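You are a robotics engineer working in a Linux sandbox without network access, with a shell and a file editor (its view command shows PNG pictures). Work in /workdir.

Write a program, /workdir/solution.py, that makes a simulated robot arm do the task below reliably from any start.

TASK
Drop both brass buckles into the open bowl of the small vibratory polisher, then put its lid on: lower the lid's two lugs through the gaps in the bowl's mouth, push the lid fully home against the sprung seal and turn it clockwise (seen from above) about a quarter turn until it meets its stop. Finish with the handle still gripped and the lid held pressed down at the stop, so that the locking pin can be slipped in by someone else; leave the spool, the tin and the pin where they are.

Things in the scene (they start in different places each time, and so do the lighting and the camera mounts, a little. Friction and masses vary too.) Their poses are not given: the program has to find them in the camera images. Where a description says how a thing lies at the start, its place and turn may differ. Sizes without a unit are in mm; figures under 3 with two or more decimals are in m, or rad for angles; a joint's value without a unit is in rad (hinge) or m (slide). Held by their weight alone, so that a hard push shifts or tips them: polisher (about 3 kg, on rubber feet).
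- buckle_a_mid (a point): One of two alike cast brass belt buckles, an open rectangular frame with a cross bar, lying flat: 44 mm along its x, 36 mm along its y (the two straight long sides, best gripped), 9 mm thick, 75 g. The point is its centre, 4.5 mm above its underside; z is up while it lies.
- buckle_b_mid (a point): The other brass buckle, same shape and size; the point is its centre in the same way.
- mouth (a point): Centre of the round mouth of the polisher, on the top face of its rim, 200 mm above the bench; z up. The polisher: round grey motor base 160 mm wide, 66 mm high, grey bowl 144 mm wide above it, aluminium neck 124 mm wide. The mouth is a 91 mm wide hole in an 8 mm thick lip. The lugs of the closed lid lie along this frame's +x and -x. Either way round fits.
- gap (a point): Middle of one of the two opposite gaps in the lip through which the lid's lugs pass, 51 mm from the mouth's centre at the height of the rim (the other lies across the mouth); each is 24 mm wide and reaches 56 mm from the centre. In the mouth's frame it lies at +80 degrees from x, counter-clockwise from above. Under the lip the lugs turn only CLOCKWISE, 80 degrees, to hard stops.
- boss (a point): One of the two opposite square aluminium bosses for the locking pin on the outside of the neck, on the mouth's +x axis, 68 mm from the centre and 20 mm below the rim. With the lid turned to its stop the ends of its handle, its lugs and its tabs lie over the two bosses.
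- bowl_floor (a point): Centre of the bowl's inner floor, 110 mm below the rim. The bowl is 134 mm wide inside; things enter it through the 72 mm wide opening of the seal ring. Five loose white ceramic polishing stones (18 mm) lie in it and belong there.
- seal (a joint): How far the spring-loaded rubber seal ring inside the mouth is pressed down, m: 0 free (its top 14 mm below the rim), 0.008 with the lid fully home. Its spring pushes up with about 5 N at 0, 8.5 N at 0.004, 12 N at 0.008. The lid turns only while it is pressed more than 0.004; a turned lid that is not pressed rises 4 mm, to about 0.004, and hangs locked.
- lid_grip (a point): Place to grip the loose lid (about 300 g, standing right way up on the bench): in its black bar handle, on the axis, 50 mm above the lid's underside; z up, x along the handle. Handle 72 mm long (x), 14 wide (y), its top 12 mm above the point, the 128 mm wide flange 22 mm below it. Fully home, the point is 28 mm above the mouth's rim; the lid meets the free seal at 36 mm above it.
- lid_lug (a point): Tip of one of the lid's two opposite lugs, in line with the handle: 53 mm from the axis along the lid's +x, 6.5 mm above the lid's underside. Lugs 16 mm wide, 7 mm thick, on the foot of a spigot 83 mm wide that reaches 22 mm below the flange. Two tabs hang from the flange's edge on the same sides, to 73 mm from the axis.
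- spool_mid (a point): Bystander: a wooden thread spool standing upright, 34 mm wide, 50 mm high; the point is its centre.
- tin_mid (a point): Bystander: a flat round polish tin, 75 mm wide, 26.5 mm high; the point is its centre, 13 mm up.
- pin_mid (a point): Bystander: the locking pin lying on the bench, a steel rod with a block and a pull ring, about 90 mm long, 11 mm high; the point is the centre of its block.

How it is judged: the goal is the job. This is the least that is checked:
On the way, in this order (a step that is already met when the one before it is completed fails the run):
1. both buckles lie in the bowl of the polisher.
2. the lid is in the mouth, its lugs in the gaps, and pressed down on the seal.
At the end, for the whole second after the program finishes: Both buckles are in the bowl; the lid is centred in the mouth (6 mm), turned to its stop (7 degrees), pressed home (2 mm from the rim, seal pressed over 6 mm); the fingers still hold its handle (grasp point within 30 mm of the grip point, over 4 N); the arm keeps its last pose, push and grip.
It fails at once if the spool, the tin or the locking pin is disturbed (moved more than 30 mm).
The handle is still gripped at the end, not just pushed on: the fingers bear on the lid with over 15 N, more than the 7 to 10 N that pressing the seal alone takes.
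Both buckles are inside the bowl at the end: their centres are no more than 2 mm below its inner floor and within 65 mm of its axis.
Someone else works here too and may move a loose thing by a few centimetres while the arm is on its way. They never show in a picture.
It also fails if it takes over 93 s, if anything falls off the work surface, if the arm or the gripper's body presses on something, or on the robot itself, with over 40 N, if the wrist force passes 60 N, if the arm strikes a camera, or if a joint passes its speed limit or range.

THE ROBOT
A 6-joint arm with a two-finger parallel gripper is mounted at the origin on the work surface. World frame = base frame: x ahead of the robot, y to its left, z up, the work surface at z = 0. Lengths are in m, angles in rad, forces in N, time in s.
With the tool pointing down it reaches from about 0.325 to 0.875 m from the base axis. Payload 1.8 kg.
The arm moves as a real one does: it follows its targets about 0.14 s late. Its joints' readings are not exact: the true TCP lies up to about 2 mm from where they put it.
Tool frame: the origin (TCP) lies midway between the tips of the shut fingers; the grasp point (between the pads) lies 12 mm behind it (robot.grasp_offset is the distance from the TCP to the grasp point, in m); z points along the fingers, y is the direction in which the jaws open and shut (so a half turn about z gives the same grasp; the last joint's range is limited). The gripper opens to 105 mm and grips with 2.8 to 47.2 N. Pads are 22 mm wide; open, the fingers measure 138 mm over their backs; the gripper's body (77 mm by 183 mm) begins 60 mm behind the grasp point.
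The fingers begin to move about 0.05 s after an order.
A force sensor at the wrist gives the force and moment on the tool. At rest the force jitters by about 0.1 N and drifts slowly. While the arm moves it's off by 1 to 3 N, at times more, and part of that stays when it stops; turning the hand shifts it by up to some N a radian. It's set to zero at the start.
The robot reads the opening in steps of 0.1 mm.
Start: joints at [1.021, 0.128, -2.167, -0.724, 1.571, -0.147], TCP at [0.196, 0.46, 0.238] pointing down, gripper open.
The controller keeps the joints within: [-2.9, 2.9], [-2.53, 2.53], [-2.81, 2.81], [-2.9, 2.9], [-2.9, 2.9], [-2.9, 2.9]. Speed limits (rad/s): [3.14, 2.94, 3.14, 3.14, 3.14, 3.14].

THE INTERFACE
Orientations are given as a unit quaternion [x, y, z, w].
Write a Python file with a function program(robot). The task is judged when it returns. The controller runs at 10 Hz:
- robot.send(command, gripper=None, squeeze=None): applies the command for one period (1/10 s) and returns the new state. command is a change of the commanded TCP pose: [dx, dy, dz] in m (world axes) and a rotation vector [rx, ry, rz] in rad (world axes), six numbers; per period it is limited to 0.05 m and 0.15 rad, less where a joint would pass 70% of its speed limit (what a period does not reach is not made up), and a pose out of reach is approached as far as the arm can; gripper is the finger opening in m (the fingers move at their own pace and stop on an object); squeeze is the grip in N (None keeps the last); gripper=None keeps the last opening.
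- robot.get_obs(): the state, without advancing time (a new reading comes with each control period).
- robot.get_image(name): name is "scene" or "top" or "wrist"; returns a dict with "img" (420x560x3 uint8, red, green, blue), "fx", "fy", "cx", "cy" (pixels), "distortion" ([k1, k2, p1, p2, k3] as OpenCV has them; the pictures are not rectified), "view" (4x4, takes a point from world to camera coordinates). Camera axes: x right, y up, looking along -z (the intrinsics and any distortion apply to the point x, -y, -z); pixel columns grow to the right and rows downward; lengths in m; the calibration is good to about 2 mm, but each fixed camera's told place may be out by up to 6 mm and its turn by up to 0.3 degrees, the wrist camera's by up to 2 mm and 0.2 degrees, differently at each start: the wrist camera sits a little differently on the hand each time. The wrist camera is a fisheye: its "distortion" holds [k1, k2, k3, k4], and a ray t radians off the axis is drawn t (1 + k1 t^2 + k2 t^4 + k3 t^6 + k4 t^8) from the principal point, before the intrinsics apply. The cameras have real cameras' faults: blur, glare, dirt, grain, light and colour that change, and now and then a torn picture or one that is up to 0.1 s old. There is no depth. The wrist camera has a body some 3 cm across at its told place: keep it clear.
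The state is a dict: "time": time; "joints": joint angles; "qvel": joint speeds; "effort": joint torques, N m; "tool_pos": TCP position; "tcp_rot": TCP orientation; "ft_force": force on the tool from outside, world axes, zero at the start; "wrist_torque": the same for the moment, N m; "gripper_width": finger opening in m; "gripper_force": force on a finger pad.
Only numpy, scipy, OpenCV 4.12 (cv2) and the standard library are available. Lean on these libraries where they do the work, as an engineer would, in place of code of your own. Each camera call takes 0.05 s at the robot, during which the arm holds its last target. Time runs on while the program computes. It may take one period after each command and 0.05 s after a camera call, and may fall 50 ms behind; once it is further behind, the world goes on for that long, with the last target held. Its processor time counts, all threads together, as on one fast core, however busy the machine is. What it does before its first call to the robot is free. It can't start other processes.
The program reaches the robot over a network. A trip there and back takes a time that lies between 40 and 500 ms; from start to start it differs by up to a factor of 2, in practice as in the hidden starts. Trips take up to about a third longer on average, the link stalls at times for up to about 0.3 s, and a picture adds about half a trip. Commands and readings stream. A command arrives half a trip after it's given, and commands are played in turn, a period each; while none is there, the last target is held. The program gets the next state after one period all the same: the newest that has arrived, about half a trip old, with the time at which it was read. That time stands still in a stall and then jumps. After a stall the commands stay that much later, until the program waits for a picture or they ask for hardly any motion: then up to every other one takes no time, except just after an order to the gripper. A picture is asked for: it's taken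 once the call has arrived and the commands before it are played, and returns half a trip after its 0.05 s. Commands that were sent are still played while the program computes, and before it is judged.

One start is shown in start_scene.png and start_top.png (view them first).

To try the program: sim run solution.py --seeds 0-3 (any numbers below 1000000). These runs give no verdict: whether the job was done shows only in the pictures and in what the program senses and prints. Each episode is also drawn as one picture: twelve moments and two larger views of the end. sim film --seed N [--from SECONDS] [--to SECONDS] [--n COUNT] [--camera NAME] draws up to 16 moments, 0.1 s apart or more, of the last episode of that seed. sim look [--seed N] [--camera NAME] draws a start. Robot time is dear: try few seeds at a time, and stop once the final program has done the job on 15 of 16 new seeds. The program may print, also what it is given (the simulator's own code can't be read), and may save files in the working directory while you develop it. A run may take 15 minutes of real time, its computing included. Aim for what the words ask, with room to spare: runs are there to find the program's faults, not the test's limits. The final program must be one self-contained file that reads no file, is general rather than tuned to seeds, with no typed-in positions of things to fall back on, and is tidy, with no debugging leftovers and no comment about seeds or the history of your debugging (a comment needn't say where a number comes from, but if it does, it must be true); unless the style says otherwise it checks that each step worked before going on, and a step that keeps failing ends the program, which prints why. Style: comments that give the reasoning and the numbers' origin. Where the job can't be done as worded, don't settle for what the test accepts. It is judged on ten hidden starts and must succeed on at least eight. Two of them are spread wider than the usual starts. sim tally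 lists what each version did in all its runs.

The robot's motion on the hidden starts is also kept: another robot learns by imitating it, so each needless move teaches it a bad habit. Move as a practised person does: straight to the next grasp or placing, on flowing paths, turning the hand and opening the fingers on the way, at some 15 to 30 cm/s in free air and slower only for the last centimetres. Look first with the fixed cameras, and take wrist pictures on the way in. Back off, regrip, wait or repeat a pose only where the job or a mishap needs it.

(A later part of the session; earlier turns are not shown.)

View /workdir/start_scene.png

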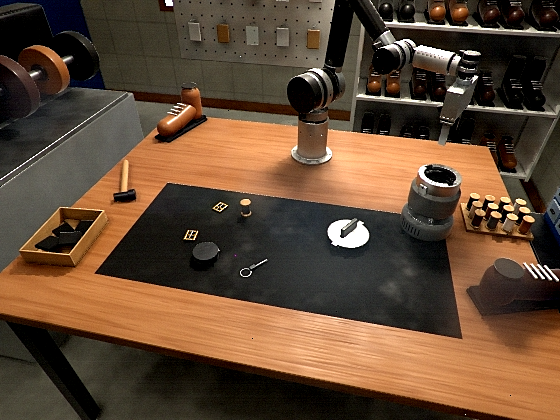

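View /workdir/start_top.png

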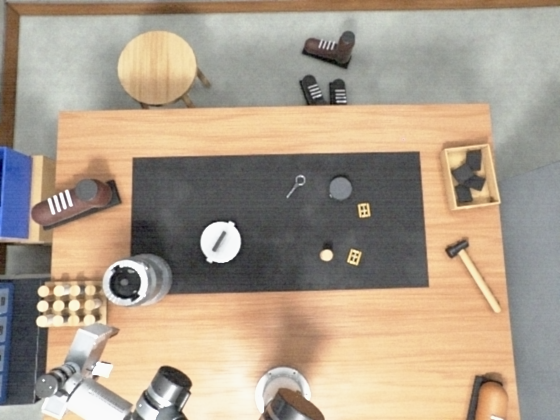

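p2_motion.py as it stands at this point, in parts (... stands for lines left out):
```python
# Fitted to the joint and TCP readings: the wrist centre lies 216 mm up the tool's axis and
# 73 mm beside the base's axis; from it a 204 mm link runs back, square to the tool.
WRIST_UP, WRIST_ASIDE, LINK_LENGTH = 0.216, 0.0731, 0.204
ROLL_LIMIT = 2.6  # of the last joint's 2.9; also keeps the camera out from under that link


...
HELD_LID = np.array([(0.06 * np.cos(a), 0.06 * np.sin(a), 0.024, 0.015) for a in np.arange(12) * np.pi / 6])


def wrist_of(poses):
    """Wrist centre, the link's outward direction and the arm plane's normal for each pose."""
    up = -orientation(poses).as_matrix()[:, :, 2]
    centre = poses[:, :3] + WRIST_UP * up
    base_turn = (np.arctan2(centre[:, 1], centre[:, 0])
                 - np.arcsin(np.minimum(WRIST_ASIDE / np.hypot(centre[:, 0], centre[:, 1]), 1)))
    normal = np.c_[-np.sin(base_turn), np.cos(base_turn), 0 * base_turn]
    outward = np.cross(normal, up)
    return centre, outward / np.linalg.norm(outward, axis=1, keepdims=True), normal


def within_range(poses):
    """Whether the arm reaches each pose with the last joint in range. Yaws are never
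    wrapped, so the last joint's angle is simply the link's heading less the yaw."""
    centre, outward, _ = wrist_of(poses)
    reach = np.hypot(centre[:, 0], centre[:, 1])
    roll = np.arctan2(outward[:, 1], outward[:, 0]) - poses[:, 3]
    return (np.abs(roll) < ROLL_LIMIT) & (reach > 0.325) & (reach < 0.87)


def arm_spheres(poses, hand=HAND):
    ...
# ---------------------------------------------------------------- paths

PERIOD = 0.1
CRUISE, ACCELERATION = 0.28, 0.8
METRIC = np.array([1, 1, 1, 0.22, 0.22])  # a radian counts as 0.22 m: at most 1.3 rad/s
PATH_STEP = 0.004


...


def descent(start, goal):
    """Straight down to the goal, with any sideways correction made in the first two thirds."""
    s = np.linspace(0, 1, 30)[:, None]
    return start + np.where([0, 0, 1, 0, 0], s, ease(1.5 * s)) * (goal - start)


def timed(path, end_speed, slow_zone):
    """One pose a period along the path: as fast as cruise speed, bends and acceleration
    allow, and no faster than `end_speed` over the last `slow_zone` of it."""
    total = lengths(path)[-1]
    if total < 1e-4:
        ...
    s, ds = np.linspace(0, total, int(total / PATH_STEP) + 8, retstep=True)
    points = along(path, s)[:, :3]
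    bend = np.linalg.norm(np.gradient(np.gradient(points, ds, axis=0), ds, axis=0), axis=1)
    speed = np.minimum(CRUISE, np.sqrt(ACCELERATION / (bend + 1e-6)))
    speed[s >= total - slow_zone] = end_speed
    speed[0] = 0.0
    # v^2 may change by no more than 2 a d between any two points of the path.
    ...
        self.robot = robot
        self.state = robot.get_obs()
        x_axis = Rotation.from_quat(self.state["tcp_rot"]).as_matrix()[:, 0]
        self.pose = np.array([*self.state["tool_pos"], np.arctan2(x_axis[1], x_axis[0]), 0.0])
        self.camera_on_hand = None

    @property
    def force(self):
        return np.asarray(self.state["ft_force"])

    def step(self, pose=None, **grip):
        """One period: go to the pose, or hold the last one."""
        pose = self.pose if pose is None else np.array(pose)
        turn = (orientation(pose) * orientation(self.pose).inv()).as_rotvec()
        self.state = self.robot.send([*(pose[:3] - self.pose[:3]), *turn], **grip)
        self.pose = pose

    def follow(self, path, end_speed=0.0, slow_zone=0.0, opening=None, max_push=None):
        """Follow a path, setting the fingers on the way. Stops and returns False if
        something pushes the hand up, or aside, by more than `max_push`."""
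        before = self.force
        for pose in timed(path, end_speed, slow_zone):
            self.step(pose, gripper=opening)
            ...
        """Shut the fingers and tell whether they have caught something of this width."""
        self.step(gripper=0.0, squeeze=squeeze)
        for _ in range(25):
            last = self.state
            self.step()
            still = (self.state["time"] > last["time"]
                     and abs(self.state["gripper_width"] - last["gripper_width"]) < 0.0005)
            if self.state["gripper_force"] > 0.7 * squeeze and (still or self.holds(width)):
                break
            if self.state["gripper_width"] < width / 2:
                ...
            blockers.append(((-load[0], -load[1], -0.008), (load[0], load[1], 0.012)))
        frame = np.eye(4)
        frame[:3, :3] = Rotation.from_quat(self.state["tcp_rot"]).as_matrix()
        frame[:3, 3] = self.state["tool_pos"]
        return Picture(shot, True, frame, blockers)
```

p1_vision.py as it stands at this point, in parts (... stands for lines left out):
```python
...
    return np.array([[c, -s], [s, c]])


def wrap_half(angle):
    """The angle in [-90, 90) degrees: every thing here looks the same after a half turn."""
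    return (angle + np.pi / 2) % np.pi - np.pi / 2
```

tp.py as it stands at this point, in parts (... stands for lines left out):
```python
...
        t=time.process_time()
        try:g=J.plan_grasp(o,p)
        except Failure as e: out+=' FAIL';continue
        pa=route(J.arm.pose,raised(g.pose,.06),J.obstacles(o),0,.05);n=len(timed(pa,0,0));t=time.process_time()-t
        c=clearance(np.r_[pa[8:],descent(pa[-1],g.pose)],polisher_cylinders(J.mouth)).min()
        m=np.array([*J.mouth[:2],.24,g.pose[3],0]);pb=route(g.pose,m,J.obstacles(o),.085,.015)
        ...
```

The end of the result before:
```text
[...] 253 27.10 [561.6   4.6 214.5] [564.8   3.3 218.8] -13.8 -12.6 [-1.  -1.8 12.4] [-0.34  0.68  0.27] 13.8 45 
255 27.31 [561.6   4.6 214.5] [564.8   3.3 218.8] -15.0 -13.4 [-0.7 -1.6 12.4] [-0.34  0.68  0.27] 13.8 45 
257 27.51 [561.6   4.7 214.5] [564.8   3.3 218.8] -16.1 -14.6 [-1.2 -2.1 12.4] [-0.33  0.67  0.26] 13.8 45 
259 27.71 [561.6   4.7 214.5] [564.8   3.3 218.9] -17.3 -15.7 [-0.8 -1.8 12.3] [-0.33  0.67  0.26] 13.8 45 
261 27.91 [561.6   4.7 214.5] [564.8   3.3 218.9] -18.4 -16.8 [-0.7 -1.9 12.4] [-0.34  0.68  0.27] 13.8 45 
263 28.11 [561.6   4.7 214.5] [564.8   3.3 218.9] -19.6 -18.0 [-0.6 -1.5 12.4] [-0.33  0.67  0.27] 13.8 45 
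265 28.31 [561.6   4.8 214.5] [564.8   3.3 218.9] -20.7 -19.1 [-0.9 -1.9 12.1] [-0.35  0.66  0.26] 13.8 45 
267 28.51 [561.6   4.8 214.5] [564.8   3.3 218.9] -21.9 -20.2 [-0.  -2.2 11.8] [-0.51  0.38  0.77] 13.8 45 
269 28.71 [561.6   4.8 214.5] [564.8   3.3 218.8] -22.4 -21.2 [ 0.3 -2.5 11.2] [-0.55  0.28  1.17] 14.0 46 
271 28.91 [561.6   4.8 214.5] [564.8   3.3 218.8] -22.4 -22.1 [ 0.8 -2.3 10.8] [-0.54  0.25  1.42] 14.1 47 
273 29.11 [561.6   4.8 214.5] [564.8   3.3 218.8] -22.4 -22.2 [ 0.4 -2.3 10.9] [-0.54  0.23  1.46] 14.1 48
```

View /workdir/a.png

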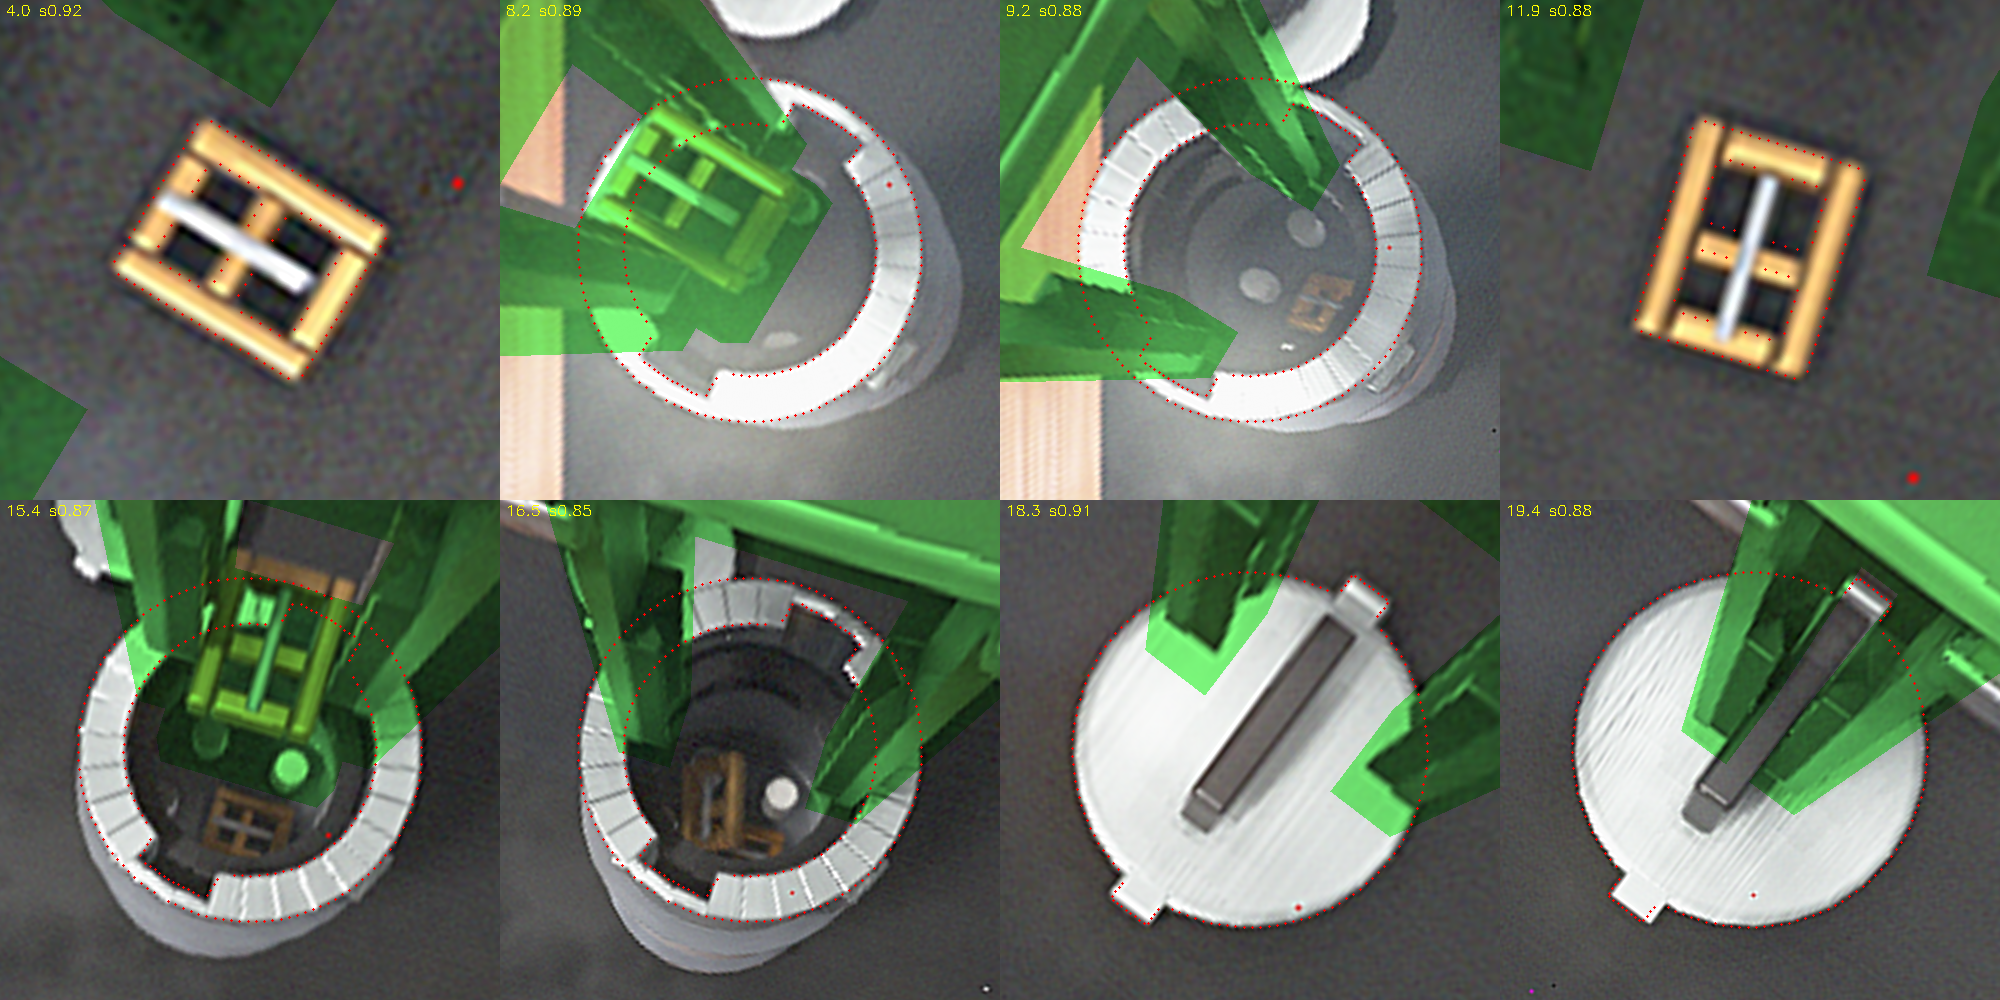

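```bash
cd /workdir; python3 - <<'E'
import re
m=open('p2_motion.py').read()
def rep(s,a,b):
    assert s.count(a)==1,a; return s.replace(a,b)
m=rep(m,'''    """Straight down to the goal, with any sideways correction made in the first two thirds."""
    s = np.linspace(0, 1, 30)[:, None]
    return start + np.where([0, 0, 1, 0, 0], s, ease(1.5 * s)) * (goal - start)
''','''    """Down to the goal. Any sideways correction is made first: the larger it is, the
    longer the hand stays up, clear of the thing and its neighbours."""
    s = np.linspace(0, 1, 30)[:, None]
    fall = s ** (1 + distance(start, goal) / 0.015)
    return start + np.where([0, 0, 1, 0, 0], fall, ease(1.6 * s)) * (goal - start)
''')
m=rep(m,'def timed(path, end_speed, slow_zone):','def timed(path, cruise, end_speed):')
m=rep(m,'''allow, and no faster than `end_speed` over the last `slow_zone` of it."""''','''allow, and no faster than `end_speed` over its last 8 mm."""''')
m=rep(m,'np.minimum(CRUISE, np','np.minimum(cruise, np')
m=rep(m,'total - slow_zone]','total - 0.008]')
m=rep(m,'''CRUISE, ACCELERATION = 0.28, 0.8
''','''CRUISE, ACCELERATION = 0.28, 0.8
CLOSING_IN = 0.11  # for the last centimetres; in faster descents the hand strays up to 6 mm
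''')
m=rep(m,"        self.camera_on_hand = None\n","")
m=rep(m,'def follow(self, path, end_speed=0.0, slow_zone=0.0, opening','def follow(self, path, cruise=CRUISE, end_speed=0.04, opening')
m=rep(m,'timed(path, end_speed, slow_zone):','timed(path, cruise, end_speed):')
m=rep(m,'''        self.state = self.robot.send([*(pose[:3] - self.pose[:3]), *turn], **grip)
''','''        before = self.state["time"]
        self.state = self.robot.send([*(pose[:3] - self.pose[:3]), *turn], **grip)
        self.fresh = self.state["time"] > before  # the clock stands still while the link stalls
''')
m=rep(m,'''x_axis[0]), 0.0])
''','''x_axis[0]), 0.0])
        self.fresh = True
''')
m=rep(m,'''            last = self.state
            self.step()
            still = (self.state["time"] > last["time"]
                     and abs(self.state["gripper_width"] - last["gripper_width"]) < 0.0005)
''','''            last = self.state["gripper_width"]
            self.step()
            still = self.fresh and abs(self.state["gripper_width"] - last) < 0.0005
''')
m=rep(m,'''    def step(self''','''    @property
    def position(self):
        return np.asarray(self.state["tool_pos"])

    def step(self''')
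m=rep(m,'''frame[:3, 3] = self.state["tool_pos"]''','frame[:3, 3] = self.position')
m=rep(m,'''    """Whether the arm reaches each pose with the last joint in range. Yaws are never
    wrapped, so the last joint's angle is simply the link's heading less the yaw."""
    centre, outward, _ = wrist_of(poses)
    reach = np.hypot(centre[:, 0], centre[:, 1])
    roll = np.arctan2(outward[:, 1], outward[:, 0]) - poses[:, 3]
    return (np.abs(roll) < ROLL_LIMIT) & (reach > 0.325) & (reach < 0.87)
''','''    """Whether the arm reaches each pose with the last joint in range."""
    reach = np.linalg.norm(wrist_of(poses)[0][:, :2], axis=1)
    return (np.abs(link_heading(poses) - poses[:, 3]) < ROLL_LIMIT) & (reach > 0.325) & (reach < 0.87)
''')
m=rep(m,'''def wrist_of(poses):''','''def link_heading(points):
    """The first joint's angle with the wrist over these points. Yaws are never wrapped,
    so an upright hand's last joint stands at this heading less the yaw."""
    x, y = points[..., 0], points[..., 1]
    return np.arctan2(y, x) - np.arcsin(np.minimum(WRIST_ASIDE / np.hypot(x, y), 1))


def wrist_of(poses):''')
m=rep(m,'''    base_turn = (np.arctan2(centre[:, 1], centre[:, 0])
                 - np.arcsin(np.minimum(WRIST_ASIDE / np.hypot(centre[:, 0], centre[:, 1]), 1)))
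    normal = np.c_[-np.sin(base_turn), np.cos(base_turn), 0 * base_turn]
''','''    heading = link_heading(centre)
    normal = np.c_[-np.sin(heading), np.cos(heading), 0 * heading]
''')
m=rep(m,'ROLL_LIMIT = 2.6  # of',"ROLL_LIMIT = 2.55  # of")
open('p2_motion.py','w').write(m)

v=open('p1_vision.py').read()
v=rep(v,'def wrap_half','''def distance(a, b):
    """Horizontal distance."""
    return np.hypot(a[0] - b[0], a[1] - b[1])


def wrap_half''')
open('p1_vision.py','w').write(v)

t=open('p3_task.py').read()
t=rep(t,'''def distance(a, b):
    return np.hypot(a[0] - b[0], a[1] - b[1])


''','')
t=rep(t,'''        lid_in_hand = self.pick_lid()
        free_force = self.seat_lid(lid_in_hand)
        self.turn_lid(lid_in_hand, free_force)
''','''        self.pick_lid()
        self.seat_lid()
        self.turn_lid()
''')
t=rep(t,'''        self.camera_shift = np.zeros(2)
''','''        self.camera_shift = np.zeros(2)  # the wrist camera's error along the tool's x and y
        self.lid_ahead = 0.0   # the held lid's axis ahead of the TCP, along the handle
        self.lid_below = 0.0   # its underside below the TCP
        self.free_force = 0.0  # the vertical force reading with the lid hanging free
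''')
t=rep(t,'''                # The pads' lowest corner 2.5 mm up, just over the arm's 2 mm error.
                back, z = 0.003 * np.sin(lean), 0.0025 + 0.011 * abs(np.sin(lean))''','''                # Coming down, the arm stops some 1.5 mm short. That leaves the pads' lowest
                # corner about 2 mm up, so they catch the 9 mm bars whatever the arm's error.
                back, z = 0.003 * np.sin(lean), 0.0007 + 0.011 * abs(np.sin(lean))''')
a=t.index('    def try_grasp');b=t.index('    # ---- the buckles')
t=t[:a]+'''    def try_grasp(self, outline, place, spare, squeeze):
        """Fly in, correct the aim from a wrist picture, go down and grip, with the fingers
        opened by `spare` more than the thing is wide. Returns the thing's place (None if it
        is not there) and the width held (None after a miss)."""
        arm = self.arm
        # The picture is taken late, in case the thing is moved, but above the spool and the handle.
        hover = 0.07 if outline is BUCKLE else 0.055
        grasp = self.plan_grasp(outline, place)
        for _ in range(ATTEMPTS):
            above = raised(grasp.pose, hover)
            if np.linalg.norm((above - arm.pose) * METRIC) > MOVED:
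                drop = min(0.05, distance(above, arm.pose) / 2)
                arm.follow(route(arm.pose, above, self.obstacles(outline), 0.0, drop), opening=grasp.width + spare)
            place = self.look(outline, place)
            if place is None:
                return None, None
            grasp = self.plan_grasp(outline, place)
            # Small corrections are made on the way down; another kind of grasp needs a new approach.
            if np.abs(grasp.pose[3:] - arm.pose[3:]).max() < 0.5:
                break
        landed = arm.follow(descent(arm.pose, grasp.pose), CLOSING_IN, opening=grasp.width + spare, max_push=12)
        if landed and arm.grip(grasp.width, squeeze):
            return place, grasp.width
        if landed:
            arm.let_go(grasp.width + spare)
        arm.follow(np.array([arm.pose, raised(grasp.pose, hover)]))
        return place, None

'''+t[b:]
t=rep(t,'''            # 9 mm spare a side: well over the aim's error, yet clear of the neighbours.
            place, width = self.try_grasp(BUCKLE, buckles[0], 0.018, 25)''','''            place, width = self.try_grasp(BUCKLE, buckles[0], BUCKLE_SPARE, 25)''')
t=rep(t,'''ATTEMPTS = 3
''','''ATTEMPTS = 3
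BUCKLE_SPARE = 0.020  # 10 mm a side: well over the aim's error, yet clear of the neighbours
PUSH = 19.0         # the seal takes 12 N when home; the rest holds the flange on the rim
STIFFNESS = 4500.0  # N/m, measured: how the arm gives when it presses down
''')
t=rep(t,'''        goal = np.array([*self.mouth[:2], RIM_Z + 0.005 + dip, arm.pose[3], 0.0])
        while not within_range(goal[None])[0] and abs(goal[3]) > 0.5:
            goal[3] -= 0.1 * np.sign(goal[3])
''','''        heading = link_heading(self.mouth)
        yaw = np.clip(arm.pose[3], heading - ROLL_LIMIT, heading + ROLL_LIMIT)
        goal = np.array([*self.mouth[:2], RIM_Z + 0.005 + dip, yaw, 0.0])
''')
t=rep(t,'''        if place is None:
            raise Failure("the wrist camera does not show the polisher's mouth")
        self.note_mouth(place, 0.003)  # the arm has not quite stopped
        goal[:2] = self.mouth[:2] + rot2(goal[3]) @ self.camera_shift
        arm.follow(descent(arm.pose, goal))
''','''        if place is not None:
            self.note_mouth(place, 0.003)  # the arm has not quite stopped
        elif not self.mouth_views:
            raise Failure("the wrist camera does not show the polisher's mouth")
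        # The fingers centred the buckle, but along them it is held off by the camera's shift.
        goal[:2] = self.mouth[:2] + rot2(yaw) @ [self.camera_shift[0], 0]
        arm.follow(descent(arm.pose, goal), CLOSING_IN)
''')
t=rep(t,"arm.let_go(BUCKLE_WIDTH + 0.018 if width == BUCKLE_WIDTH else width + 0.012)","arm.let_go(BUCKLE_WIDTH + BUCKLE_SPARE)")
a=t.index('    def pick_lid');b=t.index('def program')
t=t[:a]+'''    def pick_lid(self):
        """Grip the handle and find out how the lid sits in the hand."""
        arm = self.arm
        for _ in range(ATTEMPTS):
            # Nearly the full grip: the handle has to take the push and the turn without slipping.
            place, width = self.try_grasp(LID, self.lid, 0.030, 45)
            self.lid = self.survey(LID, 1)[0] if place is None else place
            if width:
                break
            print("the lid's handle was missed")
        else:
            raise Failure("could not grip the lid")
        # The fingers have squared the lid and centred it across the handle. Where it sits along
        # the handle has to be seen; any offset seen across it is the camera's own shift.
        seen = self.look(LID, self.lid)
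        ahead, across = rot2(-arm.pose[3]) @ ((self.lid if seen is None else seen)[:2] - arm.position[:2])
        self.solve_mouth(across if seen is not None and abs(across) < 0.004 else None)
        self.lid_ahead, self.lid_below = ahead - self.camera_shift[0], arm.position[2]

    def lid_pose(self, centre, yaw, height):
        """The hand's pose that puts the lid's underside over `centre`, `height` above the rim."""
        return np.array([*(centre[:2] - rot2(yaw) @ [self.lid_ahead, 0]), RIM_Z + height + self.lid_below,
                         yaw, self.arm.pose[4]])

    def lid_depth(self):
        """How far the lid's underside is below the rim, by the arm's readings."""
        return RIM_Z + self.lid_below - self.arm.position[2]

    def push(self):
        return self.arm.force[2] - self.free_force

    def entry_yaw(self):
        """The nearest yaw that puts the lugs over the gaps and leaves range for the turn."""
        now = self.arm.pose[3]
        for yaw in sorted(now + wrap_half(self.mouth[2] - now) + np.pi * np.arange(-2, 3), key=lambda y: abs(y - now)):
            if within_range(np.array([self.lid_pose(self.mouth, y, 0) for y in (yaw, yaw - LOCK_TURN)])).all():
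                return yaw
        raise Failure("the polisher is out of reach")

    def seat_lid(self):
        """Lower the lugs through the gaps and press the lid home. Should it land on the lip, the
        mouth is looked at afresh, and after that the aim is shifted by most of the 3 mm play."""
        arm = self.arm
        nudges = [(0, 0), (0, 0), (0.0025, 0), (-0.0025, 0), (0, 0.0025), (0, -0.0025)]
        for attempt, nudge in enumerate(nudges):
            if attempt == 1:
                self.look_past_lid()
            yaw = self.entry_yaw()
            centre = self.mouth[:2] + rot2(yaw) @ nudge
            above = self.lid_pose(centre, yaw, 0.004)
            if attempt < 2:
                rise = 0.0 if attempt else 0.085
                path = route(arm.pose, above, polisher_cylinders(self.mouth), rise, 0.04, np.r_[HAND, HELD_LID])
            else:
                path = descent(arm.pose, above)
            arm.follow(path, end_speed=0.025)
            if not arm.holds(HANDLE_WIDTH):
                raise Failure("the lid has slipped out of the fingers")
            if self.lower_lid(above):
                self.mouth[:2] = centre
                return
            print("the lid has landed on the lip")
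            arm.follow(np.array([arm.pose, raised(above, 0.01)]))
        raise Failure("the lid's lugs do not go through the gaps")

    def look_past_lid(self):
        """The held lid hides the mouth, so step back from it, keeping the hand's yaw:
        the camera's shift is then the same for both."""
        arm = self.arm
        spots = np.array([self.lid_pose(self.mouth[:2] + rot2(arm.pose[3]) @ offset, arm.pose[3], 0.06)
                          for offset in [(-0.11, 0), (-0.03, 0.12), (-0.03, -0.12)]])
        spot = spots[np.argmax(within_range(spots))]
        arm.follow(route(arm.pose, spot, [], spot[2] - arm.pose[2], 0.0))
        for _ in range(3):  # let the arm come to rest
            arm.step()
        place = self.look(MOUTH, self.mouth, load=(0.076, 0.066))
        if place is not None:
            self.mouth = place - [*(rot2(arm.pose[3]) @ self.camera_shift), 0]

    def lid_step(self, aim, down):
        """One period with the lid in the mouth. Joint friction and the push bend the hand up to
        3 mm aside; that is fed back gently, since the readings come some three periods late."""
        arm = self.arm
        pose = np.array([*arm.pose[:3], *aim[3:]])
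        if arm.fresh:
            pose[:2] += np.clip(0.15 * (aim[:2] - arm.position[:2]), -0.0004, 0.0004)
            pose[:2] = aim[:2] + np.clip(pose[:2] - aim[:2], -0.004, 0.004)
            pose[2] -= down
        arm.step(pose)

    def lower_lid(self, aim):
        """True once the flange is pressed on the rim; False if the lid is stopped on the way."""
        arm = self.arm
        self.free_force = arm.force[2]
        for _ in range(80):
            depth, push = self.lid_depth(), self.push()
            if depth < -0.004:
                self.free_force += 0.5 * push  # still clear of the rim, and moving steadily
            # The lip stops the spigot at a depth of 0 and the lugs at 3 mm; the seal begins at 14.
            if depth < 0.009 and push > 6:
                return False
            if push > PUSH - 4:
                if depth > HOME_DEPTH - 0.004:
                    return True
                if push > PUSH + 6:
                    return False
            ordered = RIM_Z + self.lid_below - arm.pose[2]
            if depth < 0.005:
                down = 0.0015  # so slow that landing on the lip stays near 25 N despite the delay
            else:
                down = np.clip(0.6 * (HOME_DEPTH + 0.003 - ordered), 0.0005, 0.003)
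            self.lid_step(aim, down)
        return False

    def turn_lid(self):
        """Turn clockwise under a steady push until the torque shows the stop, and stay there."""
        arm = self.arm
        start_yaw, home_z = arm.pose[3], arm.position[2]
        rest_torque = arm.state["wrist_torque"][2]
        torques, rate = [], 0.0

        def keep_pressing(yaw):
            # The sensor drifts as the hand turns, so the arm's give bounds the push as well.
            z = arm.pose[2] - 0.15 * (PUSH - self.push()) / STIFFNESS
            z = np.clip(z, home_z - 0.007, max(home_z - 0.004, arm.pose[2] - 0.0005))
            self.lid_step(self.lid_pose(self.mouth, yaw, 0), arm.pose[2] - z)

        for _ in range(100):
            turned = start_yaw - arm.pose[3]
            torques.append(arm.state["wrist_torque"][2] - rest_torque)
            # Sliding takes about 0.3 N m; from about 1 N m on the handle prises the fingers apart.
            at_stop = turned > LOCK_TURN - 0.1 and torques[-1] > np.median(torques) + 0.15
            if at_stop or torques[-1] > 1.0:
                break
            if turned > LOCK_TURN + 0.2:
                raise Failure("the lid turns past the place of its stop")
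            # Briskly at first, then creeping up to the stop at 4 degrees a second.
            rate = min(rate + 0.025, np.clip(0.4 * (LOCK_TURN - turned), 0.007, 0.08))
            keep_pressing(arm.pose[3] - rate * arm.fresh)
        for _ in range(3):  # the arm and its readings catch up
            keep_pressing(arm.pose[3])

        turned = start_yaw - arm.pose[3]
        if turned < LOCK_TURN - 0.1:
            raise Failure(f"the lid has jammed after {np.degrees(turned):.0f} degrees")
        if not arm.holds(HANDLE_WIDTH) or self.push() < 12 or arm.position[2] > home_z + 0.0015:
            raise Failure("the lid is at its stop but is not held pressed home")
        print(f"Lid at its stop after {np.degrees(turned):.0f} degrees, held down with {self.push():.0f} N.")


'''+t[b:]
open('p3_task.py','w').write(t)
E
sh build.sh; sed -i 's/timed(pa,0,0)/timed(pa,.28,.04)/' tp.py; python3 tp.py | grep -E "FAIL|lean +-?[1-9]"; for s in 122 107 151 138; do sim run dev.py --seeds $s-$s; done; python3 an.py 2 190; python3 sheet.py 2 6
```

View /workdir/a.png

```text
102 m[0.565 0.007] | d 329 lean   0 w36 off0 turn   36 cl 157/ 35/ 36 n38 | d 128 lean -20 w36 off1 turn  -56 cl  14/ 14/ 14 n21 | d 315 lean   0 w14 off0 turn   74 cl  91/ 22/ 36 n23 0.004
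104 m[ 0.58  -0.049] | d 279 lean   0 w36 off0 turn -103 cl 105/ 56/ 34 n39 | d 140 lean  10 w36 off1 turn  -62 cl  15/ 14/ 14 n20 | d 343 lean   0 w14 off0 turn   37 cl 169/ 22/ 36 n21 0.004
107 m[0.51  0.025] | d 275 lean   0 w36 off0 turn  -65 cl  99/ 32/ 33 n38 | d 145 lean  15 w44 off1 turn  -39 cl  24/ 22/ 24 n18 | d 262 lean   0 w14 off0 turn  -45 cl  49/ 22/ 36 n19 0.002
122 m[ 0.513 -0.006] | d 369 lean   0 w36 off0 turn  -13 cl 157/ 41/ 36 n40 | d 127 lean  25 w36 off1 turn  -62 cl  23/ 22/ 23 n21 | d 243 lean   0 w14 off0 turn  -61 cl  67/ 22/ 35 n20 0.002
139 m[0.435 0.144] | d 448 lean   0 w36 off0 turn -130 cl 239/ 33/ 35 n41 | d 302 lean   0 w36 off0 turn    3 cl  97/ 22/ 36 n19 | d 287 lean  -5 w14 off1 turn  -26 cl  18/ 18/ 18 n19 0.002
140 m[ 0.61  -0.036] | d 208 lean   0 w36 off0 turn   37 cl  31/ 30/ 31 n39 | d 194 lean   5 w36 off0 turn -150 cl  22/ 22/ 22 n30 | d 378 lean   0 w14 off0 turn  -17 cl 200/ 22/ 37 n21 0.002
seed 122: ran (29.05 s, 0.52 s of it while the program computed)
  peaks (forces smoothed over 0.04 s; joint_speed as a share of its limit): {'wrist_N': 27.32, 'joint_speed': 0.43}; upsets: ['buckle_a was moved 25 mm at 11.0 s']
  printed:
    Lid at its stop after 82 degrees, held down with 27 N.
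    /workdir/d/r220143167.pkl
seed 122 drawn, picture: /workdir/pics/film_5_122.png
1 run
seed 107: ran (28.0 s, 0.35 s of it while the program computed)
  peaks (forces smoothed over 0.04 s; joint_speed as a share of its limit): {'wrist_N': 27.29, 'joint_speed': 0.44}
  printed:
    Lid at its stop after 81 degrees, held down with 29 N.
    /workdir/d/r220175231.pkl
seed 107 drawn, picture: /workdir/pics/film_6_107.png
1 run
seed 151: ran (30.97 s, 0.27 s of it while the program computed)
  peaks (forces smoothed over 0.04 s; joint_speed as a share of its limit): {'wrist_N': 27.5, 'joint_speed': 0.29}
  printed:
    Lid at its stop after 82 degrees, held down with 27 N.
    /workdir/d/r220209337.pkl
seed 151 drawn, picture: /workdir/pics/film_7_151.png
1 run
seed 138: ran (30.47 s, 0.42 s of it while the program computed)
  peaks (forces smoothed over 0.04 s; joint_speed as a share of its limit): {'wrist_N': 28.07, 'joint_speed': 0.43}
  printed:
    Lid at its stop after 82 degrees, held down with 29 N.
    /workdir/d/r220243353.pkl
seed 138 drawn, picture: /workdir/pics/film_8_138.png
1 run
  0.09 k0 top   polish z0.200 hy    67 490.6 -7.8 53.3 s0.93; 319.2 555.5 -36.6 s0.30; 285.9 511.2 -2.5 s0.22
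  0.09 k0 top   lid    z0.028 hy    67 507.9 236.7 -71.2 s0.91; 487.4 12.1 31.5 s0.42; 481.8 -25.6 -4.2 s0.28
  0.09 k0 top   buckle z0.006 hy    67 593.9 -67.1 -9.5 s0.80; 474.9 -371.4 52.7 s0.78; 431.2 -27.5 -72.4 s0.36
  4.65 k39 wrist buckle z0.006 hy    53 479.9 -369.4 53.1 s0.84; 459.6 -401.1 57.8 s0.22
  8.28 k74 wrist polish z0.200 hy    53 493.6 -6.5 53.6 s0.91; 500.2 51.7 1.8 s0.14
  9.39 k84 wrist buckle z0.204 hy    53 530.2 43.9 -33.4 s0.40
  9.39 k84 wrist polish z0.200 hy    53 494.2 -6.6 53.8 s0.78; 497.4 50.0 -1.4 s0.14
 11.76 k106 wrist buckle z0.006 hy    -9 592.2 -88.5 -9.0 s0.86; 541.1 -27.7 -19.3 s0.33
 11.87 k106 wrist buckle z0.006 hy    -9 592.3 -88.6 -9.1 s0.87; 544.1 -14.6 -15.4 s0.36
 15.18 k138 wrist polish z0.200 hy    -9 492.3 -4.3 52.3 s0.91; 528.2 -37.0 50.8 s0.11
 16.30 k148 wrist buckle z0.204 hy    -9 553.0 -21.8 69.5 s0.40
 16.30 k148 wrist polish z0.200 hy    -9 492.5 -4.2 52.1 s0.84; 538.5 7.5 2.9 s0.15
 18.42 k168 wrist lid    z0.028 hy   -71 510.8 241.3 -72.1 s0.82; 575.6 201.6 9.2 s0.25
 19.53 k178 wrist lid    z0.028 hy   -72 510.7 240.9 -73.1 s0.79; 567.9 183.4 -6.1 s0.28
(74, 'mouth', array([ 0.4936, -0.0065,  0.9354]), array([0., 0.]))
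(84, 'mouth', array([ 0.4942, -0.0066,  0.9374]), array([-0.,  0.]))
(138, 'mouth', array([ 0.4943, -0.006 ,  0.9354]), array([-0.0005, -0.0002]))
(148, 'mouth', array([ 0.495 , -0.0042,  0.9241]), array([-0.0024, -0.0005]))
(178, 'mouth', array([ 0.4951, -0.0043,  0.9241]), array([-0.0024, -0.0004]))
190 20.83 [505.2 162.4 267.1] [505.5 196.  232.9] -32.3 -45.4 [ 0.7 -1.3 -4. ] [-0.01  0.   -0.01] 13.8 45 None
191 20.93 [504.3 150.  270.4] [505.1 186.2 250.2] -26.0 -40.4 [-0.9 -1.1 -2.6] [-0.01  0.01 -0.  ] 13.8 45 None
192 21.02 [503.4 137.4 271.8] [504.6 176.2 262.2] -19.7 -35.3 [-1.1 -1.1 -1.9] [-0.    0.01  0.  ] 13.8 45 None
193 21.13 [502.6 124.9 272.8] [504.4 163.4 270.5] -13.4 -28.7 [-1.2  0.7 -2.2] [-0.01  0.04 -0.01] 13.8 45 None
194 21.23 [501.7 112.4 273.8] [506.2 152.3 275.8] -7.1 -23.0 [ 0.  -0.3 -2.8] [-0.01  0.02 -0.  ] 13.8 45 None
195 21.33 [500.8  99.9 274.8] [506.6 138.8 278.5] -0.8 -16.2 [ 0.7 -1.  -3.4] [-0.02  0.   -0.  ] 13.8 45 None
196 21.43 [499.9  87.3 275.8] [505.7 126.1 279.1] 5.6 -9.9 [-0.5  0.2 -4.1] [-0.01  0.02 -0.  ] 13.8 45 None
197 21.52 [499.   74.8 276.7] [505.  114.5 280. ] 11.9 -4.1 [ 0.1 -0.2 -2.2] [-0.01  0.01  0.  ] 13.8 45 None
198 21.63 [498.1  62.3 277.7] [504.2 100.8 281.1] 18.2 2.7 [-0.2 -0.1 -3.1] [-0.01  0.01  0.01] 13.8 45 None
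199 21.73 [497.2  49.7 278.7] [503.4  88.1 282.1] 24.5 9.0 [-0.6 -0.8 -2.7] [ 0.    0.02 -0.  ] 13.8 45 None
200 21.83 [496.3  37.2 279.7] [502.7  75.5 283.1] 30.8 15.4 [-0.  -0.3 -3.3] [-0.01  0.02 -0.  ] 13.8 45 None
201 21.93 [495.5  24.7 280.6] [501.9  62.8 284.2] 37.1 21.7 [-1.1  0.4 -2.7] [-0.01  0.03 -0.01] 13.8 45 None
202 22.03 [494.6  12.4 280.4] [501.2  50.2 285.2] 43.3 28.0 [-0.4  0.  -2.2] [-0.01  0.03  0.01] 13.8 45 None
203 22.13 [493.9   3.  276.6] [500.4  37.5 286.1] 48.1 34.3 [ 0.  -0.2 -3. ] [-0.    0.02 -0.  ] 13.8 45 None
204 22.23 [493.5  -2.8 266.8] [499.7  25.1 286.5] 51.0 40.5 [ 0.8 -0.9 -2.4] [-0.03 -0.01 -0.01] 13.8 45 None
205 22.33 [493.3  -5.3 255.4] [497.5  14.4 283.6] 52.2 45.7 [-0.7 -0.2 -2.4] [-0.04  0.05  0.01] 13.8 45 None
206 22.43 [493.3  -5.9 250.3] [496.7   6.6 280.1] 52.6 49.4 [-0.2 -0.2 -2.6] [-0.05  0.02  0.  ] 13.8 45 None
207 22.53 [493.3  -6.2 247.9] [496.7   2.  271.7] 52.7 51.6 [ 0.4 -0.2 -2.1] [-0.04  0.01 -0.  ] 13.8 45 None
208 22.63 [493.2  -6.4 245.5] [495.9  -0.1 261.5] 52.8 52.6 [ 0.4  0.9 -2.7] [-0.01  0.    0.01] 13.8 45 None
209 22.73 [493.2  -6.7 243.2] [494.9  -2.  254.2] 53.0 52.9 [ 0.3 -0.1 -3.7] [ 0.    0.01 -0.  ] 13.8 45 None
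210 22.83 [493.   -7.1 241.7] [494.5  -3.7 250.1] 53.0 52.9 [ 0.6  0.1 -3.1] [ 0. -0.  0.] 13.8 45 
211 22.93 [492.8  -7.5 240.2] [494.2  -4.9 247. ] 53.0 53.0 [ 0.5  0.4 -3.4] [-0.01  0.   -0.  ] 13.8 45 
212 23.02 [492.6  -7.7 238.7] [493.8  -5.8 244.5] 53.0 53.0 [ 0.3  0.1 -3. ] [-0.02  0.02 -0.01] 13.8 45 
213 23.13 [492.6  -7.9 237.2] [493.4  -6.5 242.4] 53.0 53.0 [ 0.3  0.1 -2.9] [-0.01 -0.   -0.  ] 13.8 45 
214 23.23 [492.5  -7.9 235.7] [493.2  -7.  240.7] 53.0 52.9 [-0.  -0.3 -2.8] [0.01 0.   0.  ] 13.8 45 
215 23.33 [492.5  -7.9 234.2] [493.   -7.2 239.1] 53.0 52.9 [-0.2 -0.2 -3. ] [-0.01  0.01  0.  ] 13.8 45 
216 23.43 [492.6  -7.8 232.7] [492.9  -7.3 237.5] 53.0 52.9 [-0.1 -0.3 -3. ] [ 0. -0.  0.] 13.8 45 
217 23.53 [492.6  -7.7 231.2] [492.9  -7.3 235.9] 53.0 52.9 [-0.1 -0.  -2.9] [ 0.   -0.01 -0.01] 13.8 45 
218 23.63 [492.7  -7.6 229.7] [492.9  -7.3 234.4] 53.0 52.9 [ 0.1  0.2 -2.8] [-0.01 -0.01  0.  ] 13.8 45 
219 23.73 [492.7  -7.5 228.2] [492.9  -7.3 232.9] 53.0 52.9 [ 0.1  0.2 -3.1] [-0.   -0.01  0.  ] 13.8 45 
220 23.83 [492.8  -7.4 225.2] [493.   -7.3 231.3] 53.0 52.9 [ 0.1  0.1 -2.6] [-0.01 -0.   -0.  ] 13.8 45 
221 23.93 [492.8  -7.3 222.2] [493.   -7.3 230. ] 53.0 52.9 [-0.   0.4 -2.7] [ 0.01  0.01 -0.01] 13.8 45 
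222 24.03 [492.8  -7.2 219.2] [493.2  -7.4 227.8] 53.0 52.9 [ 0.1 -0.1 -3. ] [-0.    0.   -0.02] 13.8 45 
223 24.13 [492.8  -7.1 216.2] [493.3  -7.4 224.9] 53.0 52.9 [-1.8 -0.2  2.4] [ 0.11  0.44 -0.  ] 13.8 45 
224 24.23 [492.8  -7.  215. ] [493.7  -7.4 222.4] 53.0 52.9 [-2.9  0.5  4.3] [0.25 0.78 0.03] 13.8 45 
225 24.33 [492.8  -6.9 214.5] [493.8  -7.4 219.5] 53.0 52.9 [-3.6  0.8  6. ] [0.29 0.96 0.02] 13.8 45 
226 24.43 [492.7  -6.8 214. ] [493.9  -7.5 217.5] 53.0 52.9 [-4.8  0.7  8.3] [0.31 1.15 0.  ] 13.8 45 
227 24.53 [492.6  -6.7 213.5] [494.4  -7.5 217.2] 53.0 52.9 [-6.4  0.7 12.8] [0.48 1.58 0.02] 13.8 45 
228 24.63 [492.4  -6.6 213.2] [494.6  -7.6 217.2] 51.5 52.9 [-6.8  0.9 13.9] [0.53 1.7  0.03] 13.8 45 
229 24.73 [492.2  -6.4 213.1] [494.8  -7.6 217.1] 48.7 52.9 [-7.1  0.8 15.9] [0.57 1.82 0.09] 13.8 45 
230 24.83 [491.9  -6.2 213.1] [495.1  -7.6 217.2] 44.4 52.0 [-4.2  0.9 14.7] [0.5  1.21 0.26] 13.8 45 
231 24.93 [491.5  -6.  213.1] [495.3  -7.7 217.3] 39.8 49.8 [-1.4 -0.4 12.8] [0.3  0.62 0.25] 13.8 45 
232 25.02 [491.1  -5.8 213. ] [495.3  -7.7 217.3] 35.2 46.6 [-0.2 -1.2 13.1] [0.21 0.49 0.25] 13.8 45 
233 25.13 [490.7  -5.5 212.9] [495.2  -7.7 217.2] 30.6 42.1 [-0.7 -0.3 14.8] [0.21 0.46 0.27] 13.8 45 
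234 25.23 [490.3  -5.2 212.9] [495.1  -7.7 217.2] 26.0 37.9 [-0.6 -0.1 16.8] [0.24 0.43 0.28] 13.8 45 
235 25.33 [489.9  -4.8 212.9] [495.   -7.7 217.1] 21.4 33.0 [ 0.1 -0.7 18.1] [0.21 0.45 0.3 ] 13.8 45 
236 25.43 [489.5  -4.5 213. ] [495.   -7.6 217.1] 16.9 28.8 [-0.6 -1.2 19.3] [0.19 0.48 0.32] 13.8 45 
237 25.52 [489.1  -4.1 213.1] [494.9  -7.6 217.1] 12.3 24.1 [-0.3 -0.8 21.4] [0.16 0.44 0.34] 13.8 45 
238 25.63 [488.7  -3.7 213.2] [494.9  -7.6 217. ] 7.7 19.1 [-0.8 -0.9 22.7] [0.12 0.45 0.35] 13.8 45 
239 25.73 [488.3  -3.3 213.2] [494.8  -7.6 217. ] 3.1 14.5 [-0.6 -1.2 24.8] [0.07 0.45 0.36] 13.8 45 
240 25.83 [488.   -2.9 213.2] [494.8  -7.6 217. ] -1.5 9.9 [-0.3 -0.8 26.5] [0.05 0.45 0.37] 13.8 45 
241 25.93 [488.   -2.5 213.2] [494.6  -7.6 217. ] -6.1 5.3 [ 0.6 -0.4 26.5] [0.   0.32 0.37] 13.8 45 
242 26.03 [488.1  -2.1 213.2] [494.2  -7.5 217. ] -10.6 0.7 [ 0.6 -1.  25.2] [-0.06  0.28  0.36] 13.8 45 
243 26.13 [488.1  -1.7 213.2] [494.   -7.5 217. ] -15.2 -4.0 [ 0.7 -0.3 25.3] [-0.06  0.38  0.36] 13.8 45 
244 26.23 [488.2  -1.3 213.2] [493.9  -7.4 217. ] -19.8 -8.6 [ 0.7 -1.2 25.7] [-0.15  0.42  0.37] 13.8 45 
245 26.33 [488.3  -0.9 213.2] [493.9  -7.  217. ] -22.7 -13.1 [-0.4 -1.8 25.7] [-0.32  0.46  0.36] 13.8 45 
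246 26.43 [488.3  -0.5 213.2] [493.9  -6.5 217. ] -24.4 -17.6 [ 0.2 -2.  25.5] [-0.33  0.49  0.37] 13.8 45 
247 26.53 [488.3  -0.1 213.2] [493.9  -6.1 217. ] -25.5 -21.2 [ 0.4 -2.5 25.4] [-0.39  0.53  0.36] 13.8 45 
248 26.63 [488.3   0.3 213.2] [493.9  -5.8 217. ] -26.1 -23.6 [-0.  -2.9 25.4] [-0.47  0.55  0.37] 13.8 45 
249 26.73 [488.3   0.7 213.2] [493.9  -5.5 217. ] -26.5 -25.1 [-0.2 -3.3 25.5] [-0.56  0.57  0.36] 13.8 45 
250 26.83 [488.4   1.1 213.2] [493.9  -5.3 217. ] -26.9 -26.0 [-0.3 -3.7 26.1] [-0.67  0.58  0.36] 13.8 45 
251 26.93 [488.4   1.1 213.2] [493.9  -5.1 217. ] -27.3 -26.6 [-0.3 -4.3 26. ] [-0.79  0.58  0.35] 13.8 45 
252 27.03 [488.4   1.1 213.2] [493.9  -4.8 217. ] -27.7 -27.1 [-0.1 -4.8 25.5] [-0.88  0.59  0.34] 13.8 45 
253 27.13 [488.4   1.1 213.2] [493.9  -4.7 217. ] -28.1 -27.5 [-0.  -4.2 25.5] [-0.88  0.51  0.42] 13.8 45 
254 27.23 [488.4   1.2 213.2] [493.9  -4.5 217. ] -28.5 -27.8 [ 0.7 -3.5 25. ] [-0.7   0.36  0.49] 13.8 45 
255 27.32 [488.4   1.2 213.2] [493.9  -4.4 217. ] -28.9 -28.2 [ 1.4 -2.8 24.8] [-0.57  0.24  0.54] 13.8 45 
256 27.43 [488.4   1.2 213.2] [493.9  -4.3 217. ] -28.9 -28.6 [ 1.7 -3.2 24.3] [-0.66  0.17  0.7 ] 13.8 45 
257 27.53 [488.4   1.2 213.2] [493.9  -4.3 217. ] -28.9 -28.9 [ 1.6 -3.4 24.3] [-0.71  0.13  0.85] 14.0 45 
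258 27.63 [488.4   1.2 213.2] [493.9  -4.2 217. ] -28.9 -29.1 [ 1.8 -3.8 24. ] [-0.74  0.11  0.91] 14.0 46
```

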